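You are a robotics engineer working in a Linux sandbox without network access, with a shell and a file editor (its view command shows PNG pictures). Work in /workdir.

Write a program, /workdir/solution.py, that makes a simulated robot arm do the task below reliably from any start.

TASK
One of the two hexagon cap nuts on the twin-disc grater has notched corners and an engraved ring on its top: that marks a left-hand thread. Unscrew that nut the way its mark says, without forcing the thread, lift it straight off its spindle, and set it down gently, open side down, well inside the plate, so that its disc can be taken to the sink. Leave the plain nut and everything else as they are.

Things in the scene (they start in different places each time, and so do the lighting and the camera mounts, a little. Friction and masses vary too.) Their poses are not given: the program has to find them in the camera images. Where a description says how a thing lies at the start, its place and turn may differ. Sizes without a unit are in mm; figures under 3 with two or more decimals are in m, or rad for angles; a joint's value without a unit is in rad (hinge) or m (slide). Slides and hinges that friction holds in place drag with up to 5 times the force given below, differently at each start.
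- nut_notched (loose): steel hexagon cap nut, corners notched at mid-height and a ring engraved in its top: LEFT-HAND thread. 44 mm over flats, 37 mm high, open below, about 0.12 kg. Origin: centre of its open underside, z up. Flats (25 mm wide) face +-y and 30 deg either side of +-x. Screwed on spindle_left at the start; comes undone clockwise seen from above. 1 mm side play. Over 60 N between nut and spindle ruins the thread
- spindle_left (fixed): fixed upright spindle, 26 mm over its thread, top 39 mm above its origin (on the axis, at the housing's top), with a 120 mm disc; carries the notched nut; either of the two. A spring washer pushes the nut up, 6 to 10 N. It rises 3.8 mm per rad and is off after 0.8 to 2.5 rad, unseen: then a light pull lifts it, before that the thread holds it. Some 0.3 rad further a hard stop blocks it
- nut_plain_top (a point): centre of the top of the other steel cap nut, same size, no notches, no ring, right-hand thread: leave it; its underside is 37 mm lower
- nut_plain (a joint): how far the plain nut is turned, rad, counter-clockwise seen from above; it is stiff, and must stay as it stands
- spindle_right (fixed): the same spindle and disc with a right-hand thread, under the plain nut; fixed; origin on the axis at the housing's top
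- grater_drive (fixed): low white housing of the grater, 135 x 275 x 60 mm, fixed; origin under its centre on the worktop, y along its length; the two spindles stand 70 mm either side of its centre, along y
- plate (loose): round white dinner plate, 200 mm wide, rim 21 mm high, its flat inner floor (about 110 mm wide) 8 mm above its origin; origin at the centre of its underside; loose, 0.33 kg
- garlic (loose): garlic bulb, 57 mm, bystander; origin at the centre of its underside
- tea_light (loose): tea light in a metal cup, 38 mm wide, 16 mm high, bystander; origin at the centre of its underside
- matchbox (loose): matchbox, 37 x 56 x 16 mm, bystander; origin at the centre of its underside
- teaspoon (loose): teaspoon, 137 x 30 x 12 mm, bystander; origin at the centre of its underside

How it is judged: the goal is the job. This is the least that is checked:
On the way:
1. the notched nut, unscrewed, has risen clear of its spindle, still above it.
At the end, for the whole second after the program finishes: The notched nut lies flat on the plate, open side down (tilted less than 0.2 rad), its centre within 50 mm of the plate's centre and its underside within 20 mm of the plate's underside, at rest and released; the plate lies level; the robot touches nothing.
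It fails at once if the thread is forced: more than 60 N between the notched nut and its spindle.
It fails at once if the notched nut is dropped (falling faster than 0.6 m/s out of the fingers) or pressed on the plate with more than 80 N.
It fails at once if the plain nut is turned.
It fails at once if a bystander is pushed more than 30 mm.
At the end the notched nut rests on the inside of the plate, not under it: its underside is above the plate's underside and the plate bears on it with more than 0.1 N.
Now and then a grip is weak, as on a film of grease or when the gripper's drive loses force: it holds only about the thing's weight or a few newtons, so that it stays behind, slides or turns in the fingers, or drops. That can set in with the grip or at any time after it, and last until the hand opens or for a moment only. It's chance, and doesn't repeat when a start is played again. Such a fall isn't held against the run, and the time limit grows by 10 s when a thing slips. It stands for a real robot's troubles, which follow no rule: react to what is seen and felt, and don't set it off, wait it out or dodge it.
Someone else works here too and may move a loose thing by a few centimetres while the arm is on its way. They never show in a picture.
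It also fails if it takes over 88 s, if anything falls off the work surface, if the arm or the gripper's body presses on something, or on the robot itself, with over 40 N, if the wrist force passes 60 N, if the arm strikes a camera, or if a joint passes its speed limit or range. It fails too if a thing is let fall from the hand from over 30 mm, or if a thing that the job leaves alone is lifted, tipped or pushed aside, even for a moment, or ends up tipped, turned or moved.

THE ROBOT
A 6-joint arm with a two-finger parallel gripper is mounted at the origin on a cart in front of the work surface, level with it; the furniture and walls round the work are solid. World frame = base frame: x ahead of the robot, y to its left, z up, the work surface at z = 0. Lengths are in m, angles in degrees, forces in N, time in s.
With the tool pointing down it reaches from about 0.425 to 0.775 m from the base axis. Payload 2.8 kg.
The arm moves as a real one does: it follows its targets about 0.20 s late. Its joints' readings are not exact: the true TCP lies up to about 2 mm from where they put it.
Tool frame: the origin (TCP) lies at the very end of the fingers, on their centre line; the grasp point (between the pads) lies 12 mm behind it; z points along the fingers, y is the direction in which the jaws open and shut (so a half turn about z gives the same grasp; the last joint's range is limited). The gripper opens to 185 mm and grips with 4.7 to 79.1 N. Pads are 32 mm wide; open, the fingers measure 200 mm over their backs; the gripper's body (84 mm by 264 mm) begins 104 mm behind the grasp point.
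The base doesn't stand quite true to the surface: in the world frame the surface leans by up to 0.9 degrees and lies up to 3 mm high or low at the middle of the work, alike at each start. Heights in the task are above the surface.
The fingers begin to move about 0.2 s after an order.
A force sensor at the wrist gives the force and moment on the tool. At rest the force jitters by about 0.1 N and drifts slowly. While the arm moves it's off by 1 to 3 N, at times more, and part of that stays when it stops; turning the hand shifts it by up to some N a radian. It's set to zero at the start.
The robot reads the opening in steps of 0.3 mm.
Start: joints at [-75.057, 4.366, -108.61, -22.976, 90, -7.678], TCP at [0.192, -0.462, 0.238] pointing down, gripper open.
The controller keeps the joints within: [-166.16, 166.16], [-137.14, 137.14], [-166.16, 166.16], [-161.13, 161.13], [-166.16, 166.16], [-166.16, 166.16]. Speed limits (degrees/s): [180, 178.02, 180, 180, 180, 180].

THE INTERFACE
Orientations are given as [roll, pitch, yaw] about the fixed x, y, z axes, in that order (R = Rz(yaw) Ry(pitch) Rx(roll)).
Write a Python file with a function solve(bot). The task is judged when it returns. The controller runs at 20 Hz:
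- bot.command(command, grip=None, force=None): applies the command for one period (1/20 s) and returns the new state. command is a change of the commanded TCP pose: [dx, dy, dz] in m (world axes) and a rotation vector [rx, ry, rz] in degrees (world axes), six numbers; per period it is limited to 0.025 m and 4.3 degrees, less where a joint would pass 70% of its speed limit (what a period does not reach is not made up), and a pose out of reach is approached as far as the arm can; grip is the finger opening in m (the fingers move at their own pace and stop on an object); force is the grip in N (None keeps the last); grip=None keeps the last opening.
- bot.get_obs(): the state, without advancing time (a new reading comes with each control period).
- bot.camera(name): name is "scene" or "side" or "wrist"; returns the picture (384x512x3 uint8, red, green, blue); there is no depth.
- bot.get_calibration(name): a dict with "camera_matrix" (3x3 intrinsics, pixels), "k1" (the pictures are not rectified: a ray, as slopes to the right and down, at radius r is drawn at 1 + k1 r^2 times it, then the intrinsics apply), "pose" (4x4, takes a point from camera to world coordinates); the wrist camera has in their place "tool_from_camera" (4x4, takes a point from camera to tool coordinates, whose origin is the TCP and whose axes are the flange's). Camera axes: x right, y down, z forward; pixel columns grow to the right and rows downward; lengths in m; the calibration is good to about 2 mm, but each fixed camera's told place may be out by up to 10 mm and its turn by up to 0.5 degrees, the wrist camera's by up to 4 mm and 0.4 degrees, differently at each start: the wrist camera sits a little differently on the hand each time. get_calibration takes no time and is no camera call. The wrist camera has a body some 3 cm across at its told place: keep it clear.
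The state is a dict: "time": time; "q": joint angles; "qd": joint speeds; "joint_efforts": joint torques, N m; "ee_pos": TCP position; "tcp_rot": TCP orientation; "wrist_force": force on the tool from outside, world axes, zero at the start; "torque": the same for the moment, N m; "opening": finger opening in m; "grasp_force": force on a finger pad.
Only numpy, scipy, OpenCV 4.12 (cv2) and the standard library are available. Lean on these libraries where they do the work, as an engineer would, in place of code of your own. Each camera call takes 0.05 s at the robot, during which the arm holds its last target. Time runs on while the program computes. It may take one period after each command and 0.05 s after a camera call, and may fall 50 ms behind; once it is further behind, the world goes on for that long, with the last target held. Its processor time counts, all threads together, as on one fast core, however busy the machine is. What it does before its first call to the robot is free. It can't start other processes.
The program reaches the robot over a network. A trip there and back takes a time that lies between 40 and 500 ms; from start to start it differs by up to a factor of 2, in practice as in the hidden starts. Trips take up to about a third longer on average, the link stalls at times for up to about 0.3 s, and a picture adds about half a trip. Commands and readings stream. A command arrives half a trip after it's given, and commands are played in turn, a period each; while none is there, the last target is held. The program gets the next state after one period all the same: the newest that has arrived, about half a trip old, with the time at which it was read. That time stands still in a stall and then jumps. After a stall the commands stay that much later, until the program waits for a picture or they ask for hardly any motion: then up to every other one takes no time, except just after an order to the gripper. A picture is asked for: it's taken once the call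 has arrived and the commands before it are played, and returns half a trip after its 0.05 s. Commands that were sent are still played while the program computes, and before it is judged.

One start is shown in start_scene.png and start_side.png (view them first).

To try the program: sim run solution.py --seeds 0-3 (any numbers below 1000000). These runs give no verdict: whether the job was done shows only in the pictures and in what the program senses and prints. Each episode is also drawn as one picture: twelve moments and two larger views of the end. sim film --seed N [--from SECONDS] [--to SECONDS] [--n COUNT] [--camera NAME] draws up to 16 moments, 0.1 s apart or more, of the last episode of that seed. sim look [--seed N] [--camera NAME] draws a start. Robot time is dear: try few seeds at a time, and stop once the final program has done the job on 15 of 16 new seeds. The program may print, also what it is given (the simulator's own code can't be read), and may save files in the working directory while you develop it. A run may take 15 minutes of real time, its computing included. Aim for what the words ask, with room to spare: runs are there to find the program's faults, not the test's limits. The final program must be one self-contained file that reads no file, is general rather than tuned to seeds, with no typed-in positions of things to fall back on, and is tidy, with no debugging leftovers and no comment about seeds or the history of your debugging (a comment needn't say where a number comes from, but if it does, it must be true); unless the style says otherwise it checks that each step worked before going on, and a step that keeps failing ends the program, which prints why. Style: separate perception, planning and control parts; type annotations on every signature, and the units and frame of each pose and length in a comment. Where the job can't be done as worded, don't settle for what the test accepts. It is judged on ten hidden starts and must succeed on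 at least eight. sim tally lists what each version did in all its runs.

View /workdir/start_scene.png

View /workdir/start_side.png

```bash
cd /workdir; ls -la; sim --help; nproc; python3 -V
```

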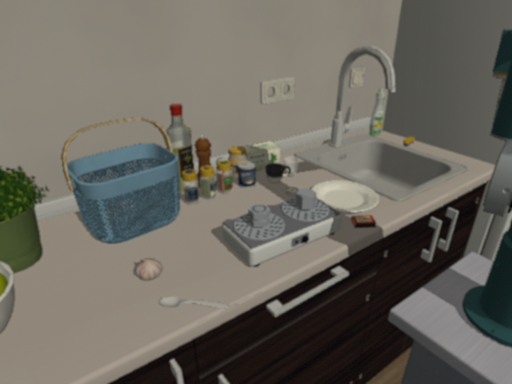

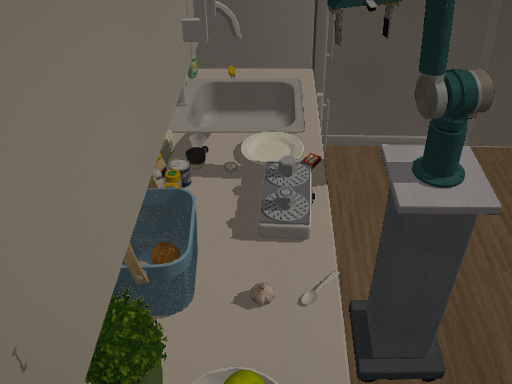

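```text
total 496
drwxr-xr-x  3 agent agent   4096 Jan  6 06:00 .
drwxr-xr-x 23 root  root    4096 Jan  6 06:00 ..
drwxr-xr-x  2 agent agent   4096 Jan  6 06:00 pics
-rw-r--r--  1 agent agent 222686 Jan  1  1970 start_scene.png
-rw-r--r--  1 agent agent 269586 Jan  1  1970 start_side.png
usage: sim [-h] {run,look,film,tally} ...

positional arguments:
  {run,look,film,tally}

options:
  -h, --help            show this help message and exit
4
Python 3.13.15
```

```bash
cd /workdir; sim run --help; sim look --help; sim film --help; for s in 1 2 3; do sim look --seed $s; done; sim look --seed 1 --camera wrist; ls pics; python3 -c "import scipy,cv2,numpy;print(scipy.__version__,cv2.__version__,numpy.__version__)"; python3 -c "import matplotlib"
```

```text
usage: sim run [-h] [--seeds SEEDS] [--film] program

positional arguments:
  program

options:
  -h, --help     show this help message and exit
  --seeds SEEDS
  --film
usage: sim look [-h] [--seed SEED] [--camera CAMERA]

options:
  -h, --help       show this help message and exit
  --seed SEED
  --camera CAMERA
usage: sim film [-h] [--seed SEED] [--from START] [--to STOP] [--n N]
                [--camera CAMERA]

options:
  -h, --help       show this help message and exit
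  --seed SEED
  --from START
  --to STOP
  --n N
  --camera CAMERA
picture: /workdir/pics/look_1.png
picture: /workdir/pics/look_2.png
picture: /workdir/pics/look_3.png
picture: /workdir/pics/look_4.png
look_1.png
look_2.png
look_3.png
look_4.png
1.16.1 4.12.0 2.3.5
Traceback (most recent call last):
  File "<string>", line 1, in <module>
    import matplotlib
ModuleNotFoundError: No module named 'matplotlib'
```

View /workdir/pics/look_1.png

View /workdir/pics/look_2.png

View /workdir/pics/look_3.png

View /workdir/pics/look_4.png

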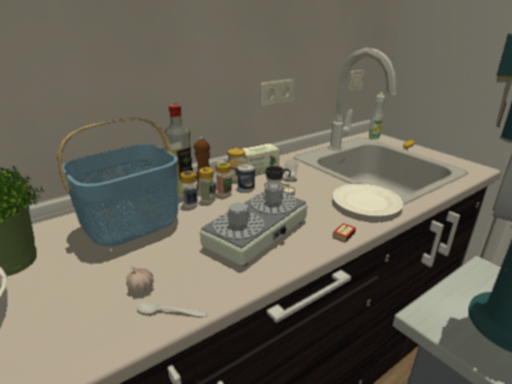

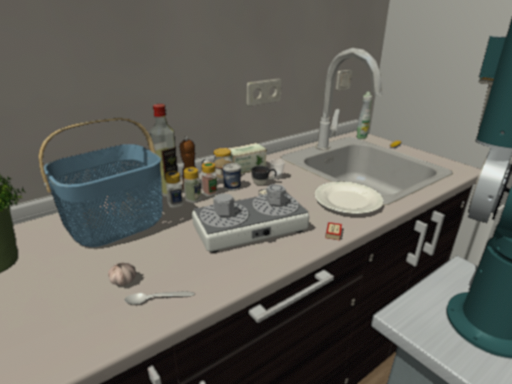

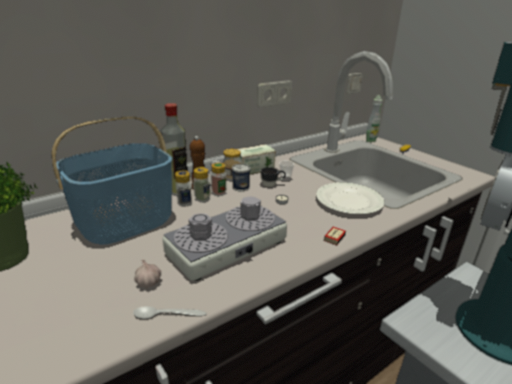

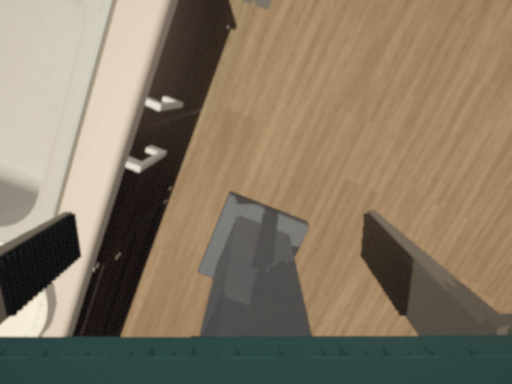

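```bash
cd /workdir; mkdir -p dev data; cat > dev/p0.py <<'E'
import numpy as np, pickle, time
np.set_printoptions(precision=4,suppress=True)
def solve(bot):
    print(bot.get_obs())
    d={}
    for n in ['scene','side','wrist']:
        c=bot.get_calibration(n); print(n,c)
        d[n]=(c,bot.camera(n)); print(bot.get_obs()['time'])
    pickle.dump(d,open('/workdir/data/p0.pkl','wb'))
E
sim run dev/p0.py --seeds 0; ls data
```

```text
seed 0: ran (1.88 s)
  peaks (forces smoothed over 0.04 s; joint_speed as a share of its limit): {'wrist_N': 0.02, 'joint_speed': 0.0}
  printed:
    {'time': 0.0, 'q': array([ -75.0587,    4.3971, -108.6569,  -22.9451,   90.0003,   -7.6805]), 'qd': array([ 0.0767, -0.0455, -0.1979, -0.0714, -0.1378, -0.0119]), 'joint_efforts': array([  0.0652, -27.9164,  18.0249,  -5.4207,  -0.0101,   0.0142]), 'ee_pos': array([ 0.1922, -0.4611,  0.2377]), 'tcp_rot': array([-179.9852,    0.1079,  -67.3781]), 'wrist_force': array([0., 0., 0.]), 'torque': array([-0.0001, -0.0008,  0.0005]), 'grasp_force': 0.0, 'opening': 0.184704}
    scene {'camera_matrix': array([[368.4333,   0.    , 252.704 ],
           [  0.    , 368.4333, 199.6794],
           [  0.    ,   0.    ,   1.    ]]), 'k1': -0.03318426459062169, 'pose': array([[-0.6225, -0.3499,  0.7   , -0.1223],
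           [-0.7823,  0.3024, -0.5446,  0.6571],
           [-0.0211, -0.8867, -0.462 ,  0.5058],
           [ 0.    ,  0.    ,  0.    ,  1.    ]])}
    0.1417
    side {'camera_matrix': array([[503.4236,   0.    , 255.5985],
           [  0.    , 503.4236, 188.1944],
           [  0.    ,   0.    ,   1.    ]]), 'k1': -0.1478405785043145, 'pose': array([[-0.9986, -0.0207,  0.0482,  0.4602],
           [-0.0513,  0.5733, -0.8178,  1.2587],
           [-0.0107, -0.8191, -0.5735,  0.8504],
           [ 0.    ,  0.    ,  0.    ,  1.    ]])}
    0.3667
    wrist {'camera_matrix': array([[342.8613,   0.    , 257.9501],
           [  0.    , 342.8613, 188.8666],
           [  0.    ,   0.    ,   1.    ]]), 'k1': -0.00975089726552797, 'tool_from_camera': array([[ 0.0006, -0.9677, -0.2522,  0.0842],
           [ 1.    ,  0.0006, -0.0001,  0.0214],
           [ 0.0003, -0.2522,  0.9677, -0.2103],
           [ 0.    ,  0.    ,  0.    ,  1.    ]])}
    0.5333
1 run
p0.pkl
```

```bash
cd /workdir; cat > dev/g.py <<'E'
import numpy as np, pickle, cv2
np.set_printoptions(precision=4,suppress=True,linewidth=160)
def ray(c,pose,uv):
    p=cv2.undistortPoints(np.array([[uv]],float),c['camera_matrix'],np.array([c['k1'],0,0,0]))[0,0]
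    return pose[:3,3], pose[:3,:3]@np.array([*p,1])
def hit(c,pose,uv,z):
    o,d=ray(c,pose,uv); return o+d*(z-o[2])/d[2]
E
python3 - <<'E'
import sys; sys.path.insert(0,'dev')
from g import *
d=pickle.load(open('data/p0.pkl','rb'))
c,im=d['scene']
for n,uv,z in [('nut1',(260,209),.11),('nut2',(305,193),.11),('plate',(345,195),.02),('garlic',(148,270),.02),('spice',(208,197),0),('cup',(277,180),0),('basket',(180,215),0),('tap',(337,146),0),('edge',(300,265),0)]:
    print(n,hit(c,c['pose'],uv,z))
cv2.imwrite('data/a.png',np.hstack([cv2.resize(d['scene'][1][150:280,200:400,::-1],None,fx=4,fy=4,interpolation=cv2.INTER_CUBIC),cv2.resize(d['side'][1][120:250,200:350,::-1],None,fx=4,fy=4,interpolation=cv2.INTER_CUBIC)]))
E
```

View /workdir/data/a.png

```text
nut1 [0.4319 0.2061 0.11  ]
nut2 [0.4225 0.0741 0.11  ]
plate [ 0.4617 -0.1364  0.02  ]
garlic [0.5069 0.4526 0.02  ]
spice [0.7466 0.1526 0.    ]
cup [ 0.7016 -0.0874  0.    ]
basket [0.7042 0.2713 0.    ]
tap [ 0.7899 -0.4947  0.    ]
edge [0.3312 0.1763 0.    ]
```

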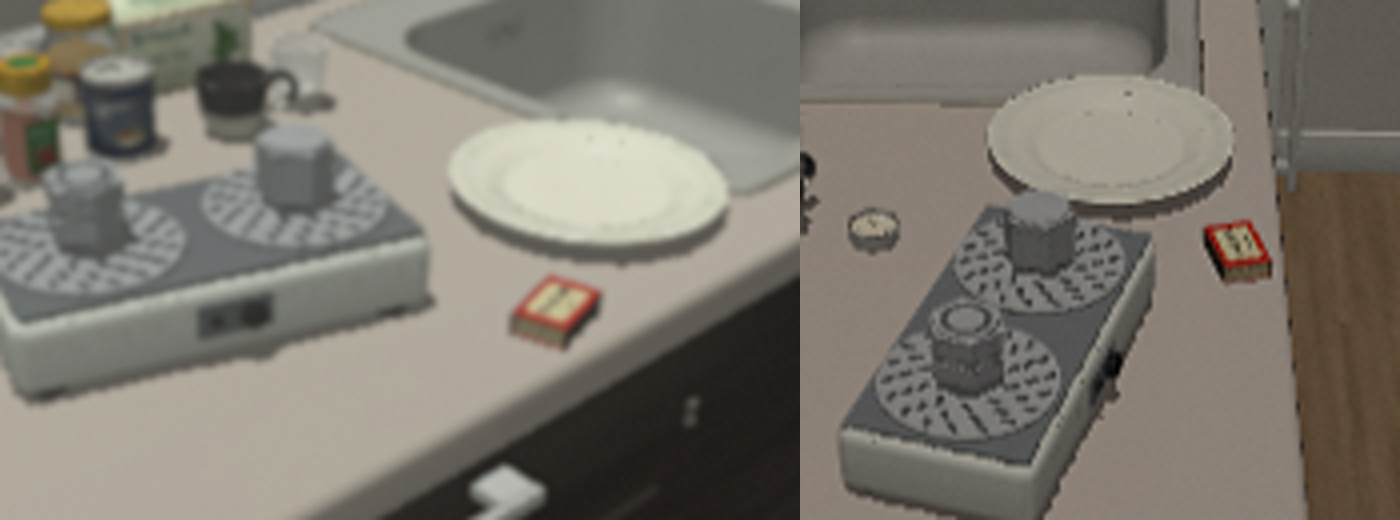

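```bash
cd /workdir; cat > dev/p1.py <<'E'
import numpy as np, pickle, time, os, glob
from scipy.spatial.transform import Rotation as R
np.set_printoptions(precision=4,suppress=True,linewidth=160)
def solve(bot):
    o=bot.get_obs()
    cur={'p':o['ee_pos'].copy(),'R':R.from_euler('xyz',o['tcp_rot'],degrees=True)}
    log=[]
    def go(p,yaw,T,arc=False):
        p=np.array(p);p0=cur['p'].copy();R0=cur['R'];rv=(R.from_euler('xyz',[180,0,yaw],degrees=True)*R0.inv()).as_rotvec()
        n=int(T*20)
        for i in range(1,n+1):
            t=i/n;s=t**3*(10-15*t+6*t*t)
            q=p0+(p-p0)*s
            if arc:
                a0,a1=np.arctan2(p0[1],p0[0]),np.arctan2(p[1],p[0]);r=np.hypot(*p0[:2])*(1-s)+s*np.hypot(*p[:2]);a=a0+s*(a1-a0)
                q[:2]=r*np.cos(a),r*np.sin(a)
            Rn=R.from_rotvec(rv*s)*R0
            o=bot.command([*(q-cur['p']),*(Rn*cur['R'].inv()).as_rotvec(degrees=True)])
            cur['p']=q;cur['R']=Rn;log.append((o,q))
        for i in range(14):
            o=bot.command([0]*6);log.append((o,q))
        print(o['time'],o['ee_pos']-p,o['tcp_rot'],o['q'],o['wrist_force'])
    d={'cal':{n:bot.get_calibration(n) for n in ['scene','side','wrist']},'w':[]}
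    for n in ['scene','side']: d[n]=bot.camera(n)
    def snap():
        im=bot.camera('wrist');d['w'].append((bot.get_obs(),im))
    go([.47,-.15,.24],0,2,True);snap()
    go([.47,.13,.24],0,1.5);snap()
    go([.47,.13,.15],0,1);snap()
    d['log']=log
    k=len(glob.glob('/workdir/data/p1_*.pkl'))
    pickle.dump(d,open(f'/workdir/data/p1_{o["q"][0]:.4f}_{d["cal"]["wrist"]["k1"]:.5f}.pkl','wb'))
E
sim run dev/p1.py --seeds 0-3; ls -tr data
python3 - <<'E'
import pickle,glob,cv2,numpy as np,os
rows=[]
for f in sorted(glob.glob('data/p1_*.pkl')):
    d=pickle.load(open(f,'rb')); print(f,d['cal']['wrist'])
    rows.append(np.hstack([w[1][...,::-1] for w in d['w']]))
cv2.imwrite('data/a.png',np.vstack(rows))
E
```

View /workdir/data/a.png

```text
seed 0: ran (8.87 s)
  peaks (forces smoothed over 0.04 s; joint_speed as a share of its limit): {'wrist_N': 1.28, 'joint_speed': 0.25}
  printed:
    3.0667 [ 0.0001 -0.0008  0.0008] [179.9499  -0.1053  -0.0277] [ -25.5702    3.1745 -109.4838  -22.7749   90.0003  -25.5425] [-5.4955 -2.3745 -0.0984]
    5.4667 [-0.0002 -0.0005  0.0005] [-179.9663   -0.0337   -0.0259] [   7.5166    2.2367 -110.4938  -22.7684   90.029     7.5426] [-5.612  -2.3308  0.0139]
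    7.3583 [ 0.0003 -0.0004  0.0011] [179.9929  -0.1434   0.0012] [   7.5494   10.8857 -122.5485  -43.5754   89.9741    7.5482] [-5.4134 -2.3103 -0.0214]
seed 1: ran (8.83 s, 0.06 s of it while the program computed)
  peaks (forces smoothed over 0.04 s; joint_speed as a share of its limit): {'wrist_N': 1.28, 'joint_speed': 0.25}
  printed:
    3.05 [ 0.0001 -0.0009  0.0009] [179.9505  -0.106   -0.025 ] [ -25.573     3.1728 -109.484   -22.7738   90.0011  -25.5479] [1.3018 3.7911 0.0092]
    5.45 [-0.0003 -0.0005  0.0005] [-179.9674   -0.0329   -0.0251] [   7.5149    2.2327 -110.4977  -22.7672   90.028     7.5401] [1.3078 3.8054 0.0559]
    7.325 [ 0.0003 -0.0004  0.0011] [179.9926  -0.1435   0.0048] [   7.5473   10.8806 -122.552   -43.574    89.9738    7.5424] [1.3624 3.7424 0.1402]
seed 2: ran (8.57 s)
  peaks (forces smoothed over 0.04 s; joint_speed as a share of its limit): {'wrist_N': 1.28, 'joint_speed': 0.25}
  printed:
    2.9333 [ 0.0001 -0.0007  0.0008] [179.9771  -0.1166  -0.0193] [ -25.569     3.1693 -109.4875  -22.7718   90.0296  -25.5496] [-0.2014  1.3339 -0.137 ]
    5.275 [-0.0003 -0.0005  0.0005] [-179.9677   -0.0332   -0.0199] [   7.5189    2.234  -110.4964  -22.7675   90.0277    7.5388] [-0.1993  1.1905  0.1141]
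    7.1083 [ 0.0003 -0.0004  0.0011] [179.9965  -0.1428  -0.0006] [   7.5449   10.8818 -122.5555  -43.5784   89.9777    7.5455] [-0.1291  1.3454  0.2387]
seed 3: ran (8.88 s, 0.06 s of it while the program computed)
  peaks (forces smoothed over 0.04 s; joint_speed as a share of its limit): {'wrist_N': 1.26, 'joint_speed': 0.25}; upsets: ['plate was moved 25 mm at 1.8 s']
  printed:
    3.0583 [ 0.     -0.0008  0.0008] [179.9494  -0.1047  -0.0236] [ -25.5711    3.1711 -109.4877  -22.775    89.9995  -25.5475] [-1.249   0.0633 -0.2321]
    5.4333 [-0.0003 -0.0005  0.0005] [-179.9668   -0.0366   -0.0263] [   7.5146    2.2295 -110.5003  -22.7705   90.0281    7.5409] [-1.2199  0.1278 -0.1968]
    7.3167 [ 0.0003 -0.0004  0.0011] [179.9897  -0.1465   0.0002] [   7.5459   10.8789 -122.5526  -43.5754   89.9705    7.5457] [-1.335   0.1142 -0.2543]
seed 0 drawn, picture: /workdir/pics/film_5_0.png
seed 1 drawn, picture: /workdir/pics/film_5_1.png
seed 2 drawn, picture: /workdir/pics/film_5_2.png
seed 3 drawn, picture: /workdir/pics/film_5_3.png
4 run
p0.pkl
a.png
p1_-75.0587_-0.00975.pkl
p1_-75.0555_-0.00975.pkl
p1_-75.0573_-0.00975.pkl
p1_-75.0568_-0.00975.pkl
data/p1_-75.0555_-0.00975.pkl {'camera_matrix': array([[342.86133482,   0.        , 257.95013614],
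       [  0.        , 342.86133482, 188.86656397],
       [  0.        ,   0.        ,   1.        ]]), 'k1': -0.00975089726552797, 'tool_from_camera': array([[ 5.81081298e-04, -9.67687431e-01, -2.52152133e-01,
         8.41833049e-02],
       [ 9.99999797e-01,  6.28326604e-04, -1.06850486e-04,
         2.14377751e-02],
       [ 2.61831766e-04, -2.52152020e-01,  9.67687600e-01,
        -2.10333979e-01],
       [ 0.00000000e+00,  0.00000000e+00,  0.00000000e+00,
         1.00000000e+00]])}
data/p1_-75.0568_-0.00975.pkl {'camera_matrix': array([[342.86133482,   0.        , 257.95013614],
       [  0.        , 342.86133482, 188.86656397],
       [  0.        ,   0.        ,   1.        ]]), 'k1': -0.00975089726552797, 'tool_from_camera': array([[ 5.81081298e-04, -9.67687431e-01, -2.52152133e-01,
         8.41847536e-02],
       [ 9.99999797e-01,  6.28326604e-04, -1.06850486e-04,
         2.14389285e-02],
       [ 2.61831766e-04, -2.52152020e-01,  9.67687600e-01,
        -2.10331867e-01],
       [ 0.00000000e+00,  0.00000000e+00,  0.00000000e+00,
         1.00000000e+00]])}
data/p1_-75.0573_-0.00975.pkl {'camera_matrix': array([[342.86133482,   0.        , 257.95013614],
       [  0.        , 342.86133482, 188.86656397],
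       [  0.        ,   0.        ,   1.        ]]), 'k1': -0.00975089726552797, 'tool_from_camera': array([[ 5.81081298e-04, -9.67687431e-01, -2.52152133e-01,
         8.41860382e-02],
       [ 9.99999797e-01,  6.28326604e-04, -1.06850486e-04,
         2.14414668e-02],
       [ 2.61831766e-04, -2.52152020e-01,  9.67687600e-01,
        -2.10332791e-01],
       [ 0.00000000e+00,  0.00000000e+00,  0.00000000e+00,
         1.00000000e+00]])}
data/p1_-75.0587_-0.00975.pkl {'camera_matrix': array([[342.86133482,   0.        , 257.95013614],
       [  0.        , 342.86133482, 188.86656397],
       [  0.        ,   0.        ,   1.        ]]), 'k1': -0.00975089726552797, 'tool_from_camera': array([[ 5.81081298e-04, -9.67687431e-01, -2.52152133e-01,
         8.41861820e-02],
       [ 9.99999797e-01,  6.28326604e-04, -1.06850486e-04,
         2.14399163e-02],
       [ 2.61831766e-04, -2.52152020e-01,  9.67687600e-01,
        -2.10329485e-01],
       [ 0.00000000e+00,  0.00000000e+00,  0.00000000e+00,
         1.00000000e+00]])}
```

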